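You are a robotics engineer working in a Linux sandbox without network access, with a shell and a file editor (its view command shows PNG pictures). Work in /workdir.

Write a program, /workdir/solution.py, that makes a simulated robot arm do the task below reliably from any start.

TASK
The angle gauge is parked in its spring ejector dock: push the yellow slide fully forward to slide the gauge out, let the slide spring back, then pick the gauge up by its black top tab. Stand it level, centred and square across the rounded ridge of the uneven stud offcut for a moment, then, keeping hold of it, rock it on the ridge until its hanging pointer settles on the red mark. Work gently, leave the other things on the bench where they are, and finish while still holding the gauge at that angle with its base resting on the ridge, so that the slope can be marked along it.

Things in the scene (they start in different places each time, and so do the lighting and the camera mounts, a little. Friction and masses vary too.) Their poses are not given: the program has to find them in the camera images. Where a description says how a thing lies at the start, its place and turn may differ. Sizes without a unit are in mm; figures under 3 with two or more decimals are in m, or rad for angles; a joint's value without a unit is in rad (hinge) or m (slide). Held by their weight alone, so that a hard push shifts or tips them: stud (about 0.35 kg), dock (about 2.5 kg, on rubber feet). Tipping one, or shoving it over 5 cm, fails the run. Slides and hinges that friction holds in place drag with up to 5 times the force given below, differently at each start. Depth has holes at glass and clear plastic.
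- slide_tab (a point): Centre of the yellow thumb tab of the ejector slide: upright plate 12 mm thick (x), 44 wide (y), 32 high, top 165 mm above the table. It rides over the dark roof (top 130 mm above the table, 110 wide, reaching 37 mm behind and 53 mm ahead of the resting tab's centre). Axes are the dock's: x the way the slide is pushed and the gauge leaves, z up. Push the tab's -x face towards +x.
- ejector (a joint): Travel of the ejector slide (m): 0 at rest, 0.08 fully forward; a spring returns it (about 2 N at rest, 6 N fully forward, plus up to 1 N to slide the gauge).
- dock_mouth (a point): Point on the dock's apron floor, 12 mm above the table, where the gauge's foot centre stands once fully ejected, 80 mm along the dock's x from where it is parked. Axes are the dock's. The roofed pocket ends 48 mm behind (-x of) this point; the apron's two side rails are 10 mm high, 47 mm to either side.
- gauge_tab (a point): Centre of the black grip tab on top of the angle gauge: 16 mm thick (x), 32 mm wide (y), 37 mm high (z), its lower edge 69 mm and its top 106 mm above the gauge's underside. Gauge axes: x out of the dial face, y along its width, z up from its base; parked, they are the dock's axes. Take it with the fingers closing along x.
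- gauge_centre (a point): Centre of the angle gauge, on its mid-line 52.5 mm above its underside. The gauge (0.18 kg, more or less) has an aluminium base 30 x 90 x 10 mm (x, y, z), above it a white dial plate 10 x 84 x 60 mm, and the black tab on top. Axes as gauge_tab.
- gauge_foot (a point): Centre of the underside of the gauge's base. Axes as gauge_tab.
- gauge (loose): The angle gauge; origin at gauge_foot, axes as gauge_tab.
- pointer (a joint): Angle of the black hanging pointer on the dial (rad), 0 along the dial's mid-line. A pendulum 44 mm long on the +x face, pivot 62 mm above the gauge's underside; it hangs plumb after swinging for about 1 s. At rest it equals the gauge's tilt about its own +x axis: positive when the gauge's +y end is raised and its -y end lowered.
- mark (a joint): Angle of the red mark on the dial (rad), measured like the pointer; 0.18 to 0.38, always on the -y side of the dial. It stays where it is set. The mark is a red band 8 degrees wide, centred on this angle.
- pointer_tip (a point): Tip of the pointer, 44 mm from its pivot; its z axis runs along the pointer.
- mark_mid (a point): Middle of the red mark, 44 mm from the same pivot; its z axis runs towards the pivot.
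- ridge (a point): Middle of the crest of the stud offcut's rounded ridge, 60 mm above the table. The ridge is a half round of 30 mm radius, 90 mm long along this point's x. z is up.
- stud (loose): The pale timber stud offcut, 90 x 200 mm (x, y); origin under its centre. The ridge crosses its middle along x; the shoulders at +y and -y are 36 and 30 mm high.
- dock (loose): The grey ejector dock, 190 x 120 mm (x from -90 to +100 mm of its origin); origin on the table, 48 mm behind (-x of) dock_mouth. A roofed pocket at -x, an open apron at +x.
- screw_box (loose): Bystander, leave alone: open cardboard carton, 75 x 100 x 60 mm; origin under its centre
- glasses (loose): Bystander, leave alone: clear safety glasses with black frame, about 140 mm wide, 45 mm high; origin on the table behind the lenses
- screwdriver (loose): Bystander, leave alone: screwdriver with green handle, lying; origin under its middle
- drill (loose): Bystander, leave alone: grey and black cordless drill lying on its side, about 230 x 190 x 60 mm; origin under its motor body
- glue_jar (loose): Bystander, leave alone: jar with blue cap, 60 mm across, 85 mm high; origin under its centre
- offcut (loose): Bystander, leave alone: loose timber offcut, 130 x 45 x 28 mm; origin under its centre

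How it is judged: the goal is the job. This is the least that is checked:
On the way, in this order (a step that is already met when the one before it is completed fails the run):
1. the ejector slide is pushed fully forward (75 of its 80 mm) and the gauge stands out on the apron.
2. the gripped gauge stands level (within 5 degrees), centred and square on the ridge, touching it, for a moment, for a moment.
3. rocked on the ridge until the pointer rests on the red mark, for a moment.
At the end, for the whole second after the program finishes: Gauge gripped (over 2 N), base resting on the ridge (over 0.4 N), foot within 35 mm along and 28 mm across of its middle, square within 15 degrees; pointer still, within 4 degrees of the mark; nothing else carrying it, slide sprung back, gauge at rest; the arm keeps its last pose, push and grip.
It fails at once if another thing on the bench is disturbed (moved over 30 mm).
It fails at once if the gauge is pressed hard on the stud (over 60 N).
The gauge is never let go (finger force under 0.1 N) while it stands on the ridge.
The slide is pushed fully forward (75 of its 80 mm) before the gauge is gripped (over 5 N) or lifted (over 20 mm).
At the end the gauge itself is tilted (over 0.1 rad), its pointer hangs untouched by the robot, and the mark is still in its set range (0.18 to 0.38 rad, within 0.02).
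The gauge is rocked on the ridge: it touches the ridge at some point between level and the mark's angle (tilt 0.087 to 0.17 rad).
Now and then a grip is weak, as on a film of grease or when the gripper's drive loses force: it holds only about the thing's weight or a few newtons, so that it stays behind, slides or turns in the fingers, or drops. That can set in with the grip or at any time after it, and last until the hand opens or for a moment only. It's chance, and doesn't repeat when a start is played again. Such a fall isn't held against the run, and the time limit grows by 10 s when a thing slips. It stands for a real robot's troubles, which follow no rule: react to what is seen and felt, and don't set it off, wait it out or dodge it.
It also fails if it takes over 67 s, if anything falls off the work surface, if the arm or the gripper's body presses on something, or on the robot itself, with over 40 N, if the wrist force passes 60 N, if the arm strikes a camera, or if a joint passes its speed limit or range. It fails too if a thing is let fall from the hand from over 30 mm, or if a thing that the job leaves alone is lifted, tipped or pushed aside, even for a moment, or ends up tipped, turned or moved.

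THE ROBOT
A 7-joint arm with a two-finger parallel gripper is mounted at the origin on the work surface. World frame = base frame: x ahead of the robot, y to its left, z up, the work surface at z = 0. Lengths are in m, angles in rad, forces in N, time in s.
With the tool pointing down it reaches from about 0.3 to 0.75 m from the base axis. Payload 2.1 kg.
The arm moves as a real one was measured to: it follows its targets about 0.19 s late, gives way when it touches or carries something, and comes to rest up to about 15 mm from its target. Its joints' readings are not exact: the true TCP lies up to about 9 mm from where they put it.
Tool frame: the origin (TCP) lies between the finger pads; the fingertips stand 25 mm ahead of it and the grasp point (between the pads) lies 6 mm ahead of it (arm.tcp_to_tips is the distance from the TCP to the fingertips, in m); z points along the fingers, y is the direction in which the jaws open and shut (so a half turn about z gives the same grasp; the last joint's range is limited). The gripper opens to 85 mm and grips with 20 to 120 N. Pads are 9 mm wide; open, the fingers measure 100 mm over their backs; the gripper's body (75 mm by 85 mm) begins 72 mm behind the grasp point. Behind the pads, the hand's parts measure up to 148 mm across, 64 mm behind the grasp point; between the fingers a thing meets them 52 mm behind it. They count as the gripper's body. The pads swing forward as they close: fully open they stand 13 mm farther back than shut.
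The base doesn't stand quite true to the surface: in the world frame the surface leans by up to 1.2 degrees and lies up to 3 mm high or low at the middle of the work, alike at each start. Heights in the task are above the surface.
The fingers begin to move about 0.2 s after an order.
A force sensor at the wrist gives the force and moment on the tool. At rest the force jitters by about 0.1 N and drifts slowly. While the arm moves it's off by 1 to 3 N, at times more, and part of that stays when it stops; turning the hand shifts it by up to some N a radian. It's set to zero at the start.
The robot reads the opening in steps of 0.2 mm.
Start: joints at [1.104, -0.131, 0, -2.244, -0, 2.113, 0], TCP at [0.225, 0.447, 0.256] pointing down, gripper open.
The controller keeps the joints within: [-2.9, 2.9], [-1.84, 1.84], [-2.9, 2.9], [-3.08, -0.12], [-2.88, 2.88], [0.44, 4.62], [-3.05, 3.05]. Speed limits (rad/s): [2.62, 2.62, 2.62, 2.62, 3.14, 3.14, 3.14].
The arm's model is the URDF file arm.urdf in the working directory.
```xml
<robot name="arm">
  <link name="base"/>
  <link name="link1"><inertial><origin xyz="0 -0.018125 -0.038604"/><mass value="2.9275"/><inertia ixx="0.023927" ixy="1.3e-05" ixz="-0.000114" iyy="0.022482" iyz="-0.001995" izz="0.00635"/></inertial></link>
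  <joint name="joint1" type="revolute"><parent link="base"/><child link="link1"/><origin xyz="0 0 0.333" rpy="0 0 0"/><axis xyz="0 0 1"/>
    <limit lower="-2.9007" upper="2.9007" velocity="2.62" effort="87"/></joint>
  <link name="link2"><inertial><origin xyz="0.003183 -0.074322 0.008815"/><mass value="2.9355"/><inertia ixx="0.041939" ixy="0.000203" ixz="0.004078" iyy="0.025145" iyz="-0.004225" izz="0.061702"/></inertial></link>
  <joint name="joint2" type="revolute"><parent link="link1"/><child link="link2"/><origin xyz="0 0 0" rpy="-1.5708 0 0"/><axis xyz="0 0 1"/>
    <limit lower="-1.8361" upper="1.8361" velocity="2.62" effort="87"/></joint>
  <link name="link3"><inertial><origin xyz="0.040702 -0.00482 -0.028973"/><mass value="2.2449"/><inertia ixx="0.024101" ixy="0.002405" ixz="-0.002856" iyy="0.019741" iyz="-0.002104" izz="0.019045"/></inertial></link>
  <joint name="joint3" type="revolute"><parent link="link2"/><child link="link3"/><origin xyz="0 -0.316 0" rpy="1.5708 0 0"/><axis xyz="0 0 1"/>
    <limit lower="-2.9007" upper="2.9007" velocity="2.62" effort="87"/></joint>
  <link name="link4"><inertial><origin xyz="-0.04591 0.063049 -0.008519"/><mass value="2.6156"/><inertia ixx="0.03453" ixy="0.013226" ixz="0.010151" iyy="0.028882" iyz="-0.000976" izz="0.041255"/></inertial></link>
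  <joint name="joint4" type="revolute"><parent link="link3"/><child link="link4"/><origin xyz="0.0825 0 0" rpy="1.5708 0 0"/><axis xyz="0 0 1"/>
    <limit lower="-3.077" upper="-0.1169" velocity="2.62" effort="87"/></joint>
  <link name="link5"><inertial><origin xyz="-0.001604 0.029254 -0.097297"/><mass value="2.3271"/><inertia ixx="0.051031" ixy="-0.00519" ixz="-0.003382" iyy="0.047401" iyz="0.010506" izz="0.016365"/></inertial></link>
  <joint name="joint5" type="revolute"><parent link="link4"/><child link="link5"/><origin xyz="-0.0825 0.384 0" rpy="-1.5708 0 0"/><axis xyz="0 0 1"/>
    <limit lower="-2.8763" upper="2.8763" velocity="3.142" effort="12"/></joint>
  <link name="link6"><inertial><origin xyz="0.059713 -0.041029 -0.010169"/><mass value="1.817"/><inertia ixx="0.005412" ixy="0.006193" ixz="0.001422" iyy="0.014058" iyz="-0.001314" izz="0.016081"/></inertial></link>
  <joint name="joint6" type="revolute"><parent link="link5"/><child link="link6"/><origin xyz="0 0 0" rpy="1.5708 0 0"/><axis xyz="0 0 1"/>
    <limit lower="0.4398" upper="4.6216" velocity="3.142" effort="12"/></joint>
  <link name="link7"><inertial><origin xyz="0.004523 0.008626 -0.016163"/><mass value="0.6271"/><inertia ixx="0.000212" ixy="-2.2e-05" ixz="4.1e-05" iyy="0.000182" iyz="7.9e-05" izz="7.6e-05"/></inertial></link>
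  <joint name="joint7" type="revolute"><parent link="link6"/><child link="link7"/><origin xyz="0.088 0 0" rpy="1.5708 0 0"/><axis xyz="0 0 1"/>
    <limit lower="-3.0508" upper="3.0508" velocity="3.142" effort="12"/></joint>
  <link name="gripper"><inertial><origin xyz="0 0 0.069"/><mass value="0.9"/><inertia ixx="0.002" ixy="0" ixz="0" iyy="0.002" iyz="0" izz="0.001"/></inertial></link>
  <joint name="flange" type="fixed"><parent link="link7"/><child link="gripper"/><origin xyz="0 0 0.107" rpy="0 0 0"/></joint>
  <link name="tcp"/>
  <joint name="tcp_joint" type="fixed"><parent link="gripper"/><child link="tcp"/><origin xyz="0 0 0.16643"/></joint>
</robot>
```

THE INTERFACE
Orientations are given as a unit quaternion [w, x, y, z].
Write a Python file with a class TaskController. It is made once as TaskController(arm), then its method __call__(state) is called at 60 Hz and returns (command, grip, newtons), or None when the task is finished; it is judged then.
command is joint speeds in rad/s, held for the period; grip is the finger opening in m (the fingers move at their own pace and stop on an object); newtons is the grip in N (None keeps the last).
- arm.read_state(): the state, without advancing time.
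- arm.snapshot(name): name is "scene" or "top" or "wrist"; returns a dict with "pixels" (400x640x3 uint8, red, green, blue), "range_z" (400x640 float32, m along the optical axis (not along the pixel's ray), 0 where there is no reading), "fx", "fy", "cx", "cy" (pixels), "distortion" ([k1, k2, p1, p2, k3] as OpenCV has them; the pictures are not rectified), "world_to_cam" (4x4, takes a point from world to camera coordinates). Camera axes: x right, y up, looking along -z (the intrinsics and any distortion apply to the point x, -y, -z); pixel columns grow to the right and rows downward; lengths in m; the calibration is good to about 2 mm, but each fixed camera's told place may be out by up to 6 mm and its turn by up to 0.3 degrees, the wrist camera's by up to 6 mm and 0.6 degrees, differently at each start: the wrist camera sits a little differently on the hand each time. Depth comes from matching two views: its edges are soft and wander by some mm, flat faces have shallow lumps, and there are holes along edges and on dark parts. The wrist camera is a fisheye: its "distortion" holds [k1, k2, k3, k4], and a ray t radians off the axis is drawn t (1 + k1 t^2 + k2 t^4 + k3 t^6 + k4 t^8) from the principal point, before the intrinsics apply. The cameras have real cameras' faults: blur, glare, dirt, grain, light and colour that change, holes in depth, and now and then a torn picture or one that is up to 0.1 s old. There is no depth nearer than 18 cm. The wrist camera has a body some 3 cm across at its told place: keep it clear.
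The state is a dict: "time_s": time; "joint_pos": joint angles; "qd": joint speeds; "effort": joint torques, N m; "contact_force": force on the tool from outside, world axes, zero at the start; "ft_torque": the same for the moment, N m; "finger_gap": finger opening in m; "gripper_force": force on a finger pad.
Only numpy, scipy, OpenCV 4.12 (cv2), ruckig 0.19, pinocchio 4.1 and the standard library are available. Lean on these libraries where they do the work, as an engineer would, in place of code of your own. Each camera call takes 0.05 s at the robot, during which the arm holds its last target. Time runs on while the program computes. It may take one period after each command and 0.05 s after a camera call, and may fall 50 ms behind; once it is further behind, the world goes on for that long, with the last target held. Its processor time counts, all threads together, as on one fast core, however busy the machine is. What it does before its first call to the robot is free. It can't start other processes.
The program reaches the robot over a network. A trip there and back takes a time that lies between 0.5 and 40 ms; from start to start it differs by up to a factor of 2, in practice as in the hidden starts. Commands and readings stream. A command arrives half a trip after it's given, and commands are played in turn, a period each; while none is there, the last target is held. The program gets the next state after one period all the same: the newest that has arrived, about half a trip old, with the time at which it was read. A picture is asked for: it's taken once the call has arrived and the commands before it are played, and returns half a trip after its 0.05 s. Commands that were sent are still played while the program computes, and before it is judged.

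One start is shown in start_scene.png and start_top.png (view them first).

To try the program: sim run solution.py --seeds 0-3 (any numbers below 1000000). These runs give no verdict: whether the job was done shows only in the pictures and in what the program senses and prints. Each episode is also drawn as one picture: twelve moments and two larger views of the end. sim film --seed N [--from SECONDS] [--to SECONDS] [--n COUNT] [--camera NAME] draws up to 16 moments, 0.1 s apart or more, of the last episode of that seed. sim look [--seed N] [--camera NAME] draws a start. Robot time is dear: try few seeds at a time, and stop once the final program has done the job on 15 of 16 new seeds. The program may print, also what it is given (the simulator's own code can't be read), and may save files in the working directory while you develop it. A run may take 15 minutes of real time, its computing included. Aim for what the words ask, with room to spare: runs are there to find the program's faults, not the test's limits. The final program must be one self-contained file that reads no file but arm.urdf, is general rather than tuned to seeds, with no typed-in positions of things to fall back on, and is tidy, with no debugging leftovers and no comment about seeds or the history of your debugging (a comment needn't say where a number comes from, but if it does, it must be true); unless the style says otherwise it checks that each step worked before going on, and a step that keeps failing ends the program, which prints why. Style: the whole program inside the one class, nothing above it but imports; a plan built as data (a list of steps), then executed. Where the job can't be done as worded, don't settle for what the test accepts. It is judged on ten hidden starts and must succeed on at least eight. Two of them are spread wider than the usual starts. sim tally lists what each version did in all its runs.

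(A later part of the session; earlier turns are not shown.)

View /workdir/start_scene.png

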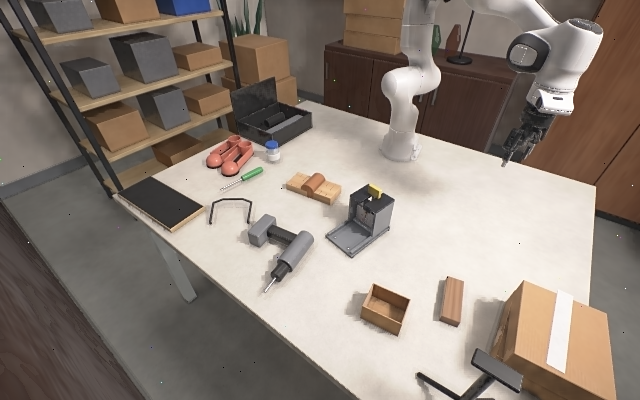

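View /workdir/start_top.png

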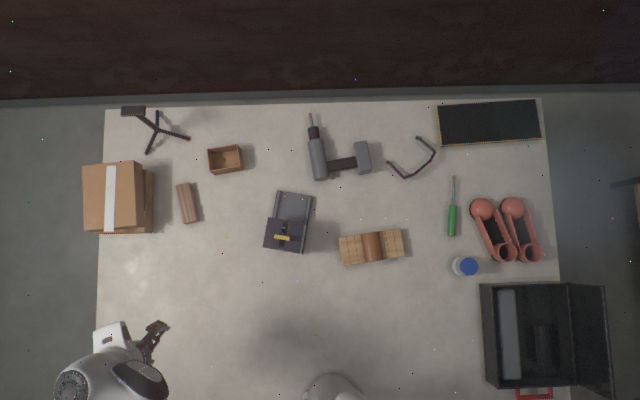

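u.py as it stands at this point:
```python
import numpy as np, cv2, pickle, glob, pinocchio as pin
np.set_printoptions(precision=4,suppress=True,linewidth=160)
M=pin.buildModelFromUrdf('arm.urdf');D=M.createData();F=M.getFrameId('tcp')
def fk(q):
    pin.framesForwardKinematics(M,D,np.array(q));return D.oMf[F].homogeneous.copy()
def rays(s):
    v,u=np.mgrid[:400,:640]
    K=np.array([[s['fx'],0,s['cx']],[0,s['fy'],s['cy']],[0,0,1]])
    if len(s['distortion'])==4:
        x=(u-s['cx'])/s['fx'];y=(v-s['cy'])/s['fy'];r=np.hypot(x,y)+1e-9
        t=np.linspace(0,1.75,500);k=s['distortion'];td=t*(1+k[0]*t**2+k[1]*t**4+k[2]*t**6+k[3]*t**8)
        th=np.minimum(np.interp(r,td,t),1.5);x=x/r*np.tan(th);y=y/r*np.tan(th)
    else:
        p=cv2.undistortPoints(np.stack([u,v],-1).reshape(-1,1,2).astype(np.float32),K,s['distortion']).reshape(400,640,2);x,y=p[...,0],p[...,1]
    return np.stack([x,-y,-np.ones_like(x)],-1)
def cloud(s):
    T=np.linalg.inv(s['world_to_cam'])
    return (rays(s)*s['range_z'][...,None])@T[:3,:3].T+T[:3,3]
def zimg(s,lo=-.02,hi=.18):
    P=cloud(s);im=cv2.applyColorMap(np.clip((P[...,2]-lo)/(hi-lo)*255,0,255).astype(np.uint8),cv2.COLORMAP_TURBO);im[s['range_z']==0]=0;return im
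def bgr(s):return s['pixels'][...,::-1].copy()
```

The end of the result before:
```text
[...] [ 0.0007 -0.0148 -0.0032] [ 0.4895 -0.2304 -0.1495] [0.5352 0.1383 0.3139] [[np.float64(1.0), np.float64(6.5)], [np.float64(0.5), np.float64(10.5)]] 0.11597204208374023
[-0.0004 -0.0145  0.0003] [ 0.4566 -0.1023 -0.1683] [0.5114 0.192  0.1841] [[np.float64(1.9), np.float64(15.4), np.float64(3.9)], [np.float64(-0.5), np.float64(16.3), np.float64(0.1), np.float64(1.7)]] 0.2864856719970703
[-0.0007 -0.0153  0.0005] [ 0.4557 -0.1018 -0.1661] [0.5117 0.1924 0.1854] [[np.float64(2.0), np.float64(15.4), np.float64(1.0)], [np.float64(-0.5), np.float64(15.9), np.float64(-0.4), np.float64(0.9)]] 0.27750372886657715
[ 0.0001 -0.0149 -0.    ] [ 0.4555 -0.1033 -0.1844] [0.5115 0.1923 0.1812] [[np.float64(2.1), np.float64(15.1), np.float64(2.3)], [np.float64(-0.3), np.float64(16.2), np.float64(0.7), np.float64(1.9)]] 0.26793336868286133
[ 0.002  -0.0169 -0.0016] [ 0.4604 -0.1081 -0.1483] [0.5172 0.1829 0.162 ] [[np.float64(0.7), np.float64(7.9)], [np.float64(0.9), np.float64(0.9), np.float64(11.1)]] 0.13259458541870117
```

```bash
cd /workdir; cat > ex1.py <<'E'
import sys; sys.path.insert(0,'/workdir')
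import numpy as np, pickle, time, os, pinocchio as pin
from scipy.spatial.transform import Rotation as Rot
E
sed -n '2,$p' u.py >> ex1.py; sed -i 's/^import sys.*/import cv2/' ex1.py;  sed -n '2,/return out/p' loc.py >> ex1.py; cat >> ex1.py <<'E'
def Rz(a):return Rot.from_euler('z',a).as_matrix()
def H(R,p):
    T=np.eye(4);T[:3,:3]=R;T[:3,3]=p;return T
DOWN=np.array([[0,1,0],[1,0,0],[0,0,-1.]])
class TaskController:
    def __init__(s,arm):
        s.arm=arm;s.st=arm.read_state();s.q=s.st['joint_pos'].copy();s.qc=s.q.copy();s.b=np.zeros(7);s.grip=.085;s.N=40
        s.log=[];s.pics={};s.hist=[s.q.copy()]*12;s.g=s.run();s.tag=''
    def __call__(s,st):
        s.st=st
        try: next(s.g)
        except StopIteration:
            pickle.dump(dict(log=s.log,pics=s.pics,o=s.o),open(f'd/e_{time.time_ns()}.pkl','wb'));return None
        v=np.clip((s.q+s.b-s.qc)*60,-2,2);s.qc=s.qc+v/60;s.hist=s.hist[1:]+[s.q.copy()]
        s.log.append(dict(st,q=s.q.copy(),qc=s.qc.copy(),tag=s.tag))
        return v,s.grip,s.N
    def ik(s,T,q):
        for _ in range(2):
            C=fk(q);e=np.r_[T[:3,3]-C[:3,3],pin.log3(T[:3,:3]@C[:3,:3].T)]
            J=pin.computeFrameJacobian(M,D,q,F,pin.LOCAL_WORLD_ALIGNED);Ji=J.T@np.linalg.inv(J@J.T+1e-5*np.eye(6))
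            n=np.zeros(7);n[2]=-.02*q[2]
            q=q+Ji@e+n-Ji@(J@n)
        return q
    def move(s,T,dur,stop=None):
        A=fk(s.q);w=pin.log3(T[:3,:3]@A[:3,:3].T);n=int(dur*60)
        for i in range(1,n+1):
            u=i/n;u=u*u*(3-2*u)
            s.q=s.ik(H(pin.exp3(w*u)@A[:3,:3],A[:3,3]+u*(T[:3,3]-A[:3,3])),s.q);yield
            if stop and stop():return
    def wait(s,t,ki=0):
        for _ in range(int(t*60)):
            s.b+=ki/60*(s.hist[0]-s.st['joint_pos']);yield
    def settle(s):
        yield from s.wait(.5);yield from s.wait(.8,2.5);yield from s.wait(.2)
    def snap(s,name,cams=('wrist',),n=3):
        for c in cams:s.pics[name+'_'+c]=[dict(s.arm.snapshot(c),st=s.st) for _ in range(n)]
    def run(s):
        s.snap('start',('top','wrist'));o=s.o=locate(s.pics['start_top'][0]);c=o['plane'];print(o['dock'],o['stud'])
        def fr(p):
            a=p[2] if np.cos(p[2])>0 else p[2]+np.pi
            return H(pin.exp3(np.array([c[1],-c[0],0]))@Rz(a),[p[0],p[1],c@[p[0],p[1],1]])
        Dk,Sd=fr(o['dock']),fr(o['stud'])
        def at(Fm,p,r=(0,0,0)):return Fm@H(pin.exp3(np.array(r,float))@DOWN,p)
        s.tag='stud';yield from s.move(at(Sd,[0,0,.24]),2.2);yield from s.move(at(Sd,[0,0,.17]),.8);yield from s.settle();s.snap('stud')
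        yield from s.move(at(Sd,[0,0,.24]),.7)
        s.tag='dock';yield from s.move(at(Dk,[-.05,0,.24]),1.5);yield from s.settle();s.snap('dock')
        w=s.pics['dock_wrist'][0];P=cloud(w);ok=w['range_z']>0;L=(P[ok]-Dk[:3,3])@Dk[:3,:3]
        L=L[np.hypot(L[:,0],L[:,1])<.16]
        def f(p):
            d=L[:,:2]-p[:2];C,S=np.cos(p[2]),np.sin(p[2]);return dock_h(d[:,0]*C+d[:,1]*S,-d[:,0]*S+d[:,1]*C,.002)+p[3]-L[:,2]
        p=least_squares(f,np.zeros(4),loss='cauchy',f_scale=.004,x_scale=[.01,.01,.1,.01]).x;print('wrist dock',p)
        Dk=Dk@H(Rz(p[2]),[p[0],p[1],p[3]]);s.o['Dk']=Dk;s.o['Sd']=Sd
        s.grip=0;s.tag='pre';yield from s.move(at(Dk,[-.09,0,.21]),.8);yield from s.move(at(Dk,[-.09,0,.17]),.8);yield from s.settle();s.snap('pre',('wrist','scene'),1)
        f0=s.st['contact_force'].copy();s.tag='push'
        yield from s.move(at(Dk,[.05,0,.17]),4.5,lambda:(f0-s.st['contact_force'])@Dk[:3,0]>11)
        yield from s.wait(.5);s.snap('pushed',('wrist','scene'),1)
        s.tag='back';yield from s.move(at(Dk,[-.085,0,.17]),1.5);yield from s.move(at(Dk,[-.085,0,.23]),.7)
        s.tag='view';yield from s.move(at(Dk,[.05,0,.23]),1);yield from s.wait(.6);s.snap('v0')
        yield from s.move(at(Dk,[.15,.05,.2]),1);yield from s.move(at(Dk,[.15,.05,.13]),1);yield from s.wait(.6);s.snap('v1')
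        yield from s.move(at(Dk,[.13,.13,.13],[.6,0,0]),1.5);yield from s.wait(.6);s.snap('v2')
        yield from s.move(at(Dk,[.13,.05,.2]),1.2);s.grip=.04
        s.tag='over';yield from s.move(at(Dk,[.048,0,.17]),1);yield from s.settle();s.snap('over')
        s.tag='down';yield from s.move(at(Dk,[.048,0,.111]),1.2);yield from s.settle();s.snap('down',('wrist','scene'))
        s.tag='close';s.grip=0;yield from s.wait(1);s.snap('closed')
        s.tag='lift';yield from s.move(at(Dk,[.055,0,.2]),1.2);yield from s.wait(.6);s.snap('lift',('wrist','scene'))
        s.tag='carry';yield from s.move(at(Sd,[0,0,.2]),2);yield from s.settle();s.snap('above',('wrist','scene'))
        f0=s.st['contact_force'].copy();s.tag='touch'
        yield from s.move(at(Sd,[0,0,.13]),4,lambda:(s.st['contact_force']-f0)[2]>3);yield from s.wait(1);s.snap('touch',('wrist','scene'))
        T=fk(s.q);Pv=Sd@H(np.eye(3),[0,0,.03]);s.tag='rock'
        for i in range(1,181):
            u=i/180;a=.3*u*u*(3-2*u)
            s.q=s.ik(Pv@H(pin.exp3(np.array([a,0,0])),[0,0,0])@H(np.eye(3),[0,.03*a,0])@np.linalg.inv(Pv)@T,s.q);yield
        yield from s.wait(1.5);s.snap('rock',('wrist','scene'))
E
sim run ex1.py --seeds 2; ls d pics
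```

```text
seed 2: stopped at 48.73 s: the program stopped with an error, or used up its computing time (48.73 s, 0.18 s of it while the program computed)
  peaks (forces smoothed over 0.04 s; joint_speed as a share of its limit): {'wrist_N': 10.91, 'joint_speed': 0.36}
  printed:
    Traceback (most recent call last):
      File "/workdir/ex1.py", line 70, in __call__
        try: next(s.g)
             ~~~~^^^^^
    StopIteration
    
    During handling of the above exception, another exception occurred:
    
    Traceback (most recent call last):
      File "/workdir/ex1.py", line 72, in __call__
        pickle.dump(dict(log=s.log,pics=s.pics,o=s.o),open(f'd/e_{time.time_ns()}.pkl','wb'));return None
        ~~~~~~~~~~~^^^^^^^^^^^^^^^^^^^^^^^^^^^^^^^^^^^^^^^^^^^^^^^^^^^^^^^^^^^^^^^^^^^^^^^^^^
    OSError: [Errno 27] File too large
    [ 0.5033 -0.234  -0.1591] [ 0.5437  0.1362 -2.8323]
    wrist dock [-0.0009 -0.0041 -0.0207  0.0023]
seed 2 drawn, picture: /workdir/pics/film_3_2.png
1 run
d:
e_1799220044941526083.pkl
p_1799219813746122893_1327.pkl
p_1799219814696435976_1328.pkl

pics:
film_3_2.png
look_1.png
look_2.png
look_3.png
look_4.png
look_5.png
look_6.png
look_7.png
```

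View /workdir/pics/film_3_2.png

```bash
cd /workdir; ls -la d; df -h .
```

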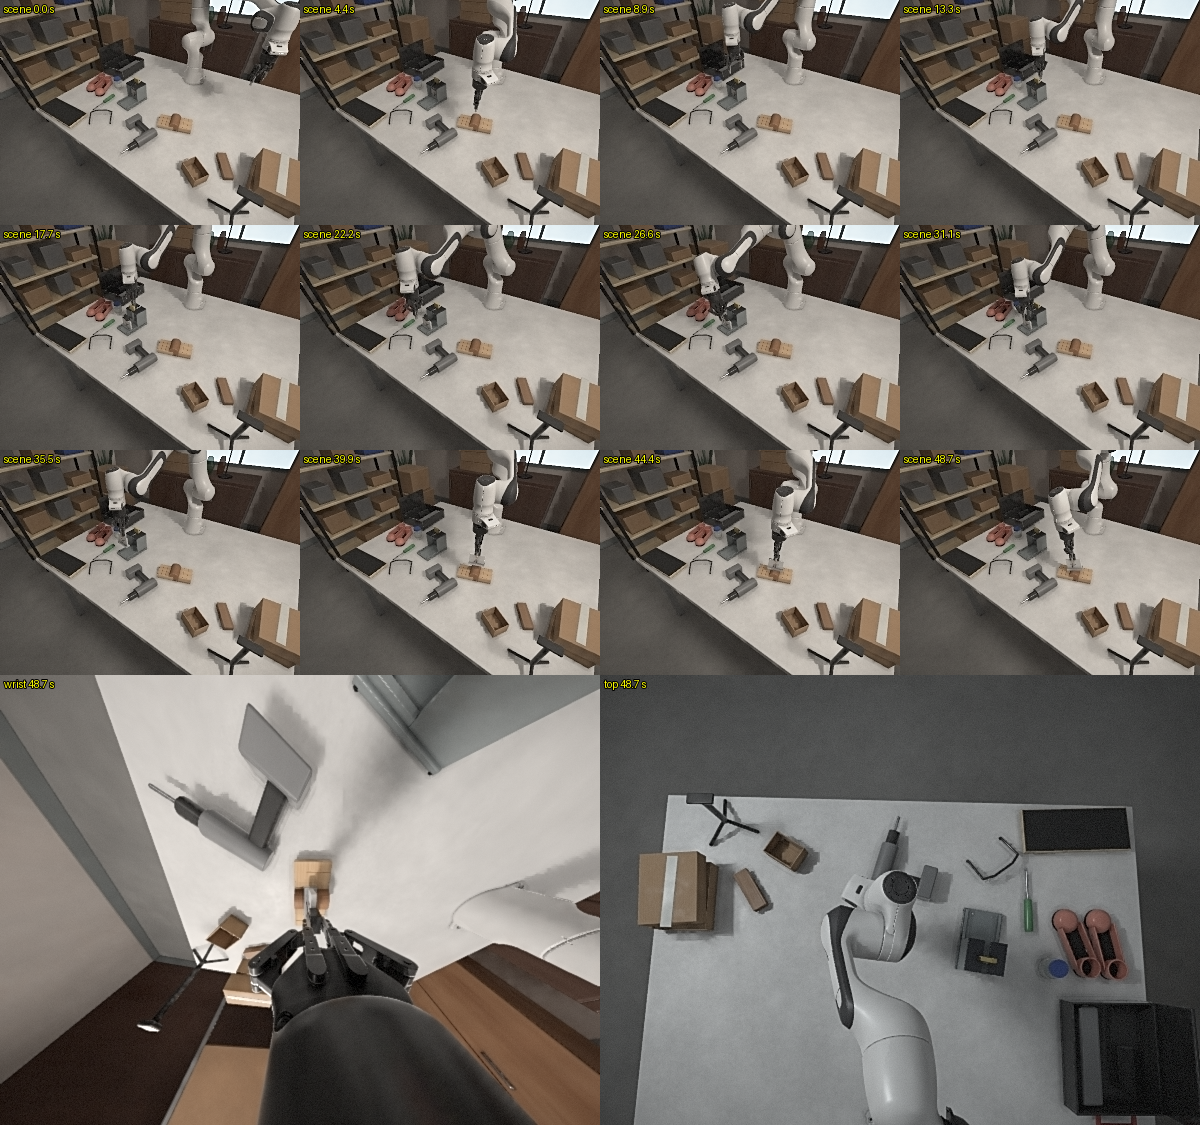

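```text
total 97056
drwxr-xr-x 2 agent agent     4096 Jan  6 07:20 .
drwxr-xr-x 4 agent agent     4096 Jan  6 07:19 ..
-rw-r--r-- 1 agent agent 67108864 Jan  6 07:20 e_1799220044941526083.pkl
-rw-r--r-- 1 agent agent 16132167 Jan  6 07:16 p_1799219813746122893_1327.pkl
-rw-r--r-- 1 agent agent 16132167 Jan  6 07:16 p_1799219814696435976_1328.pkl
Filesystem      Size  Used Avail Use% Mounted on
/dev/vda        252G  1.9G   80G   3% /
```

```bash
cd /workdir; cat > sal.py <<'E'
from u import *
U=pickle._Unpickler(open(glob.glob('d/e_*')[0],'rb'))
try:U.load()
except Exception as e:print(repr(e))
st=U.metastack+[U.stack]
log=[x for x in st[1] if isinstance(x,list)][0]
l=st[2];pics={l[i]:l[i+1] for i in range(0,len(l)-2,2)}
print(len(log),list(pics))
pickle.dump(dict(log=log,pics=pics),open('d/x1.pkl','wb'))
E
python sal.py; cat >> u.py <<'E'
def plot(series,path,W=1500,h=220):
    ims=[]
    for name,t,Y in series:
        Y=np.array(Y,float).reshape(len(t),-1);im=np.full((h,W,3),255,np.uint8);lo,hi=np.nanmin(Y),np.nanmax(Y)+1e-9;t=np.array(t)
        X=(50+(t-t[0])/(t[-1]-t[0])*(W-60)).astype(int)
        for s in range(int(t[0])+1,int(t[-1])+1):
            x=int(np.interp(s,t,X));cv2.line(im,(x,0),(x,h),(225,)*3);cv2.putText(im,str(s),(x-5,h-3),0,.33,(0,0,0))
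        for v in list(np.linspace(lo,hi,5))+[0]:
            y=int(h-15-(v-lo)/(hi-lo)*(h-30));cv2.line(im,(50,y),(W,y),(225,)*3 if v else (120,)*3);cv2.putText(im,'%.3g'%v,(0,y+3),0,.35,(0,0,0))
        for k in range(Y.shape[1]):
            y=(h-15-(Y[:,k]-lo)/(hi-lo)*(h-30)).astype(int);cv2.polylines(im,[np.c_[X,y].astype(np.int32)],False,[(0,0,255),(0,160,0),(255,0,0),(0,180,200),(200,0,200),(200,200,0),(0,0,0)][k%7])
        cv2.putText(im,name,(60,14),0,.5,(0,0,0));ims.append(im)
    cv2.imwrite(path,np.vstack(ims))
def av(l): return np.mean([bgr(s) for s in l],0)
def zoom(a,k,g=.7): return cv2.resize(np.clip(255*(a/a.max())**g,0,255).astype(np.uint8),None,fx=k,fy=k,interpolation=cv2.INTER_CUBIC)
E
python -c "
from u import *
d=pickle.load(open('d/x1.pkl','rb'));L=d['log'];t=[l['time_s'] for l in L]
Tm=np.array([fk(l['joint_pos']) for l in L]);Tr=np.array([fk(l['q']) for l in L]);Tc=np.array([fk(l['qc']) for l in L])
sh=lambda A:np.concatenate([A[:1].repeat(12,0),A[:-12]])
plot([('pos',t,Tm[:,:3,3]),('meas-ref(delayed) mm',t,1e3*(Tm-sh(Tr))[:,:3,3]),('meas-cmd mm',t,1e3*(Tm-sh(Tc))[:,:3,3]),('joint err to cmd mrad',t,1e3*(np.array([l['joint_pos'] for l in L])-sh(np.array([l['qc'] for l in L])))),('F',t,[l['contact_force'] for l in L]),('M',t,[l['ft_torque'] for l in L]),('gap,gf',t,[[1e3*l['finger_gap'],l['gripper_force']] for l in L])],'m.png')
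p=d['pics']
ks=[k for k in p if k.endswith('wrist')][1:10]
cv2.imwrite('m2.png',np.vstack([np.hstack([bgr(p[k][0])[:330,70:570] for k in ks[i:i+3]]) for i in (0,3,6)]));print(ks)
"
```

View /workdir/m.png

View /workdir/m2.png

```text
EOFError()
2688 ['start_top', 'start_wrist', 'stud_wrist', 'dock_wrist', 'pre_wrist', 'pre_scene', 'pushed_wrist', 'pushed_scene', 'v0_wrist', 'v1_wrist', 'v2_wrist', 'over_wrist', 'down_wrist', 'down_scene']
['stud_wrist', 'dock_wrist', 'pre_wrist', 'pushed_wrist', 'v0_wrist', 'v1_wrist', 'v2_wrist', 'over_wrist', 'down_wrist']
```

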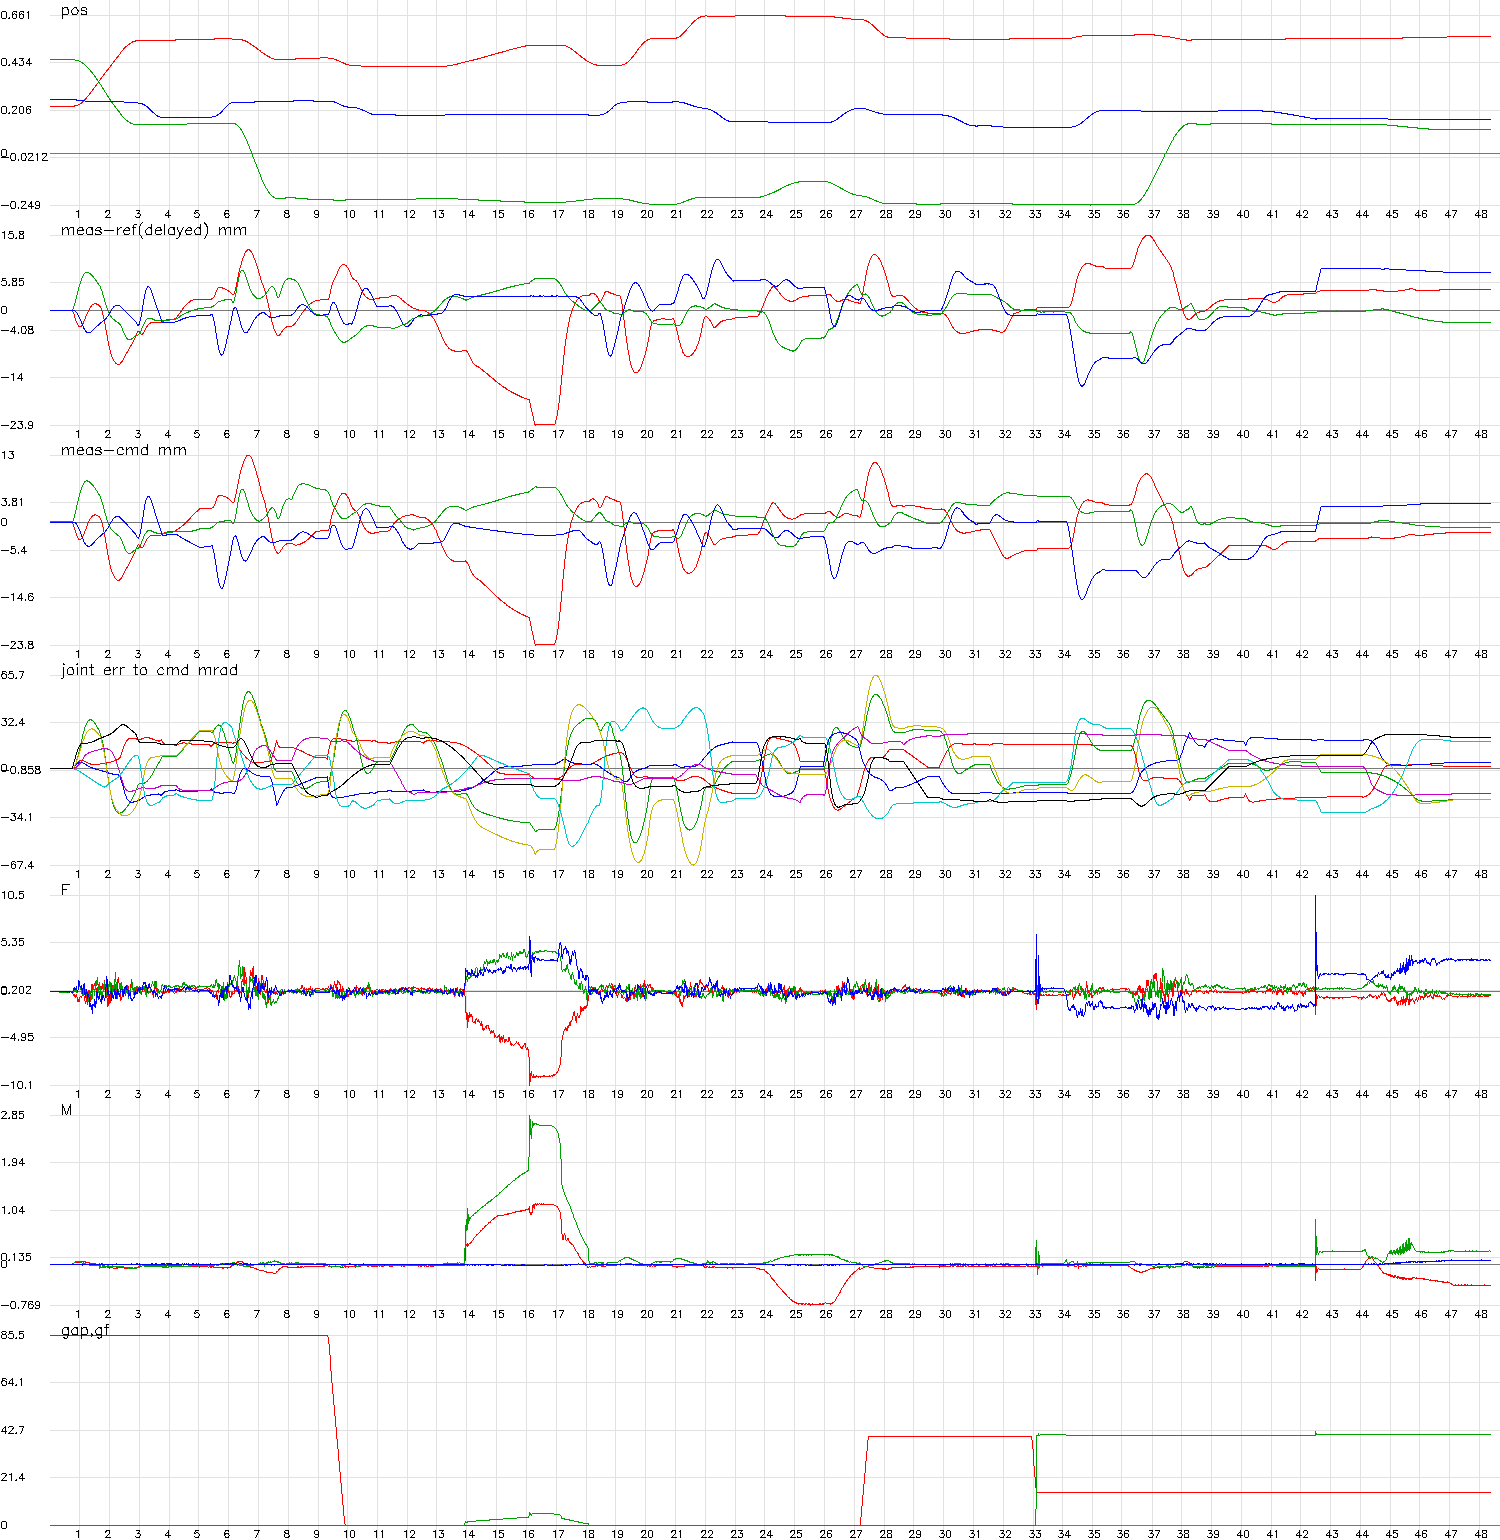

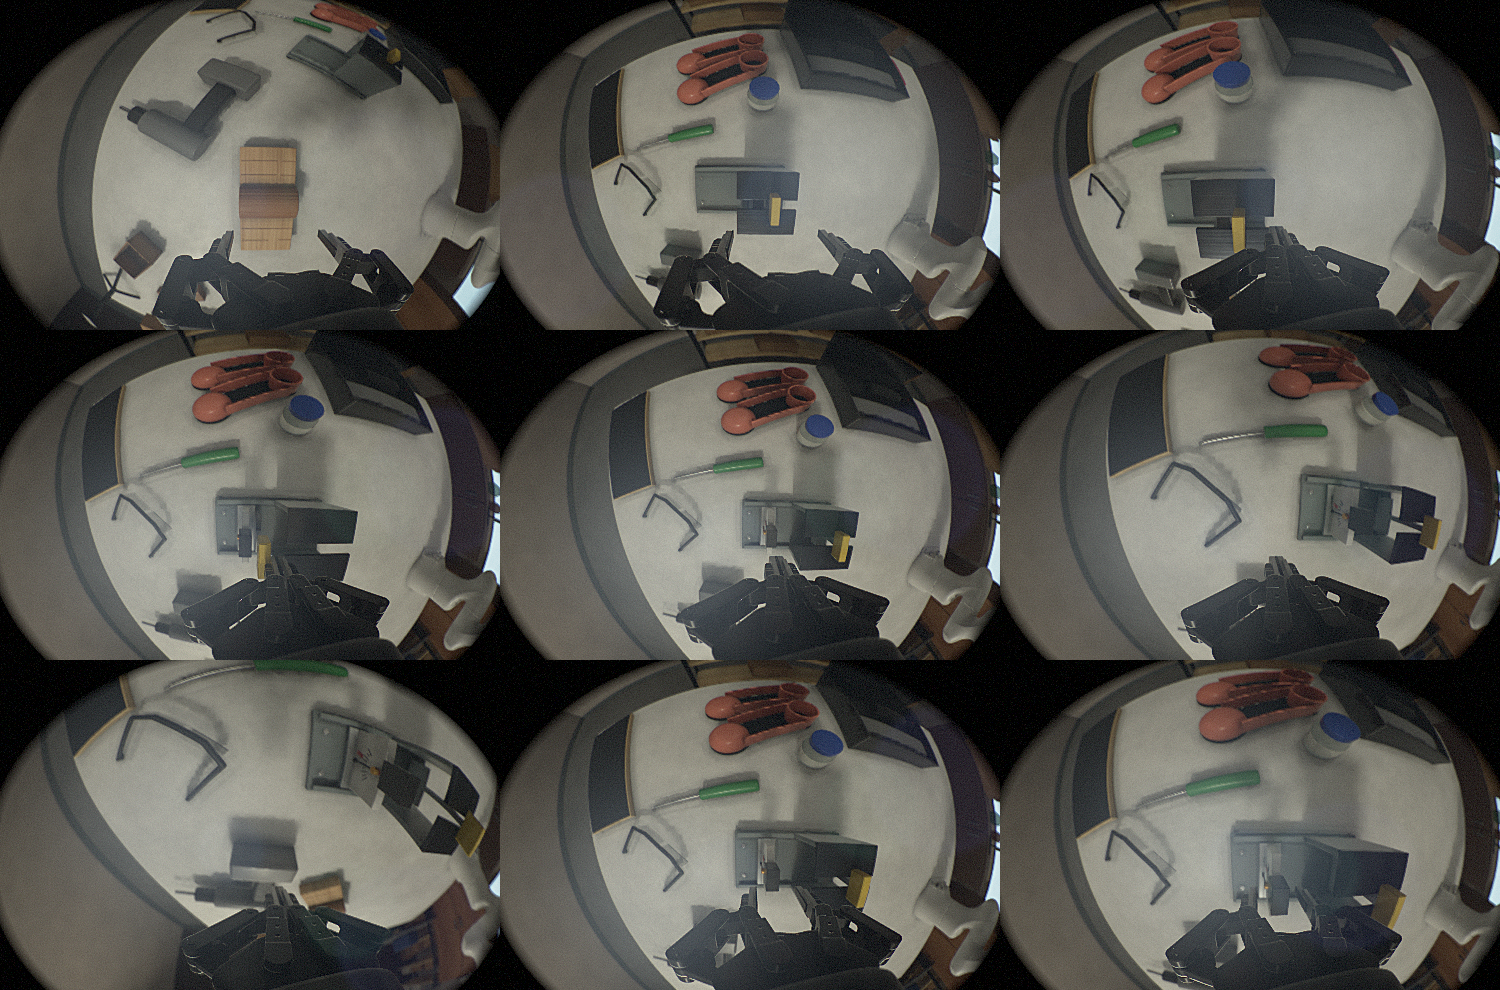

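```bash
cd /workdir; cat >> u.py <<'E'
def proj(s,P):
    c=P@s['world_to_cam'][:3,:3].T+s['world_to_cam'][:3,3];x,y,z=c[...,0],-c[...,1],-c[...,2];k=s['distortion']
    if len(k)==4:
        r=np.hypot(x,y)+1e-12;t=np.arctan2(r,z);d=t*(1+k[0]*t**2+k[1]*t**4+k[2]*t**6+k[3]*t**8)/r
    else:d=1/z
    return np.stack([s['fx']*x*d+s['cx'],s['fy']*y*d+s['cy']],-1)
E
python -c "
from u import *
p=pickle.load(open('d/x1.pkl','rb'))['pics']
c=lambda k,x,y,r=45:zoom(av(p[k])[y-r:y+r,x-r:x+r],8)
cv2.imwrite('m.png',np.vstack([np.hstack([c('v1_wrist',420,180),c('v2_wrist',440,105)]),np.hstack([c('over_wrist',340,210),c('down_wrist',345,225)])]))
cv2.imwrite('m2.png',np.vstack([np.hstack([zimg(p[k][0])[:330,70:570] for k in ks]) for ks in (['stud_wrist','dock_wrist','v0_wrist'],['v1_wrist','over_wrist','down_wrist'])]))
"
```

View /workdir/m.png

View /workdir/m2.png

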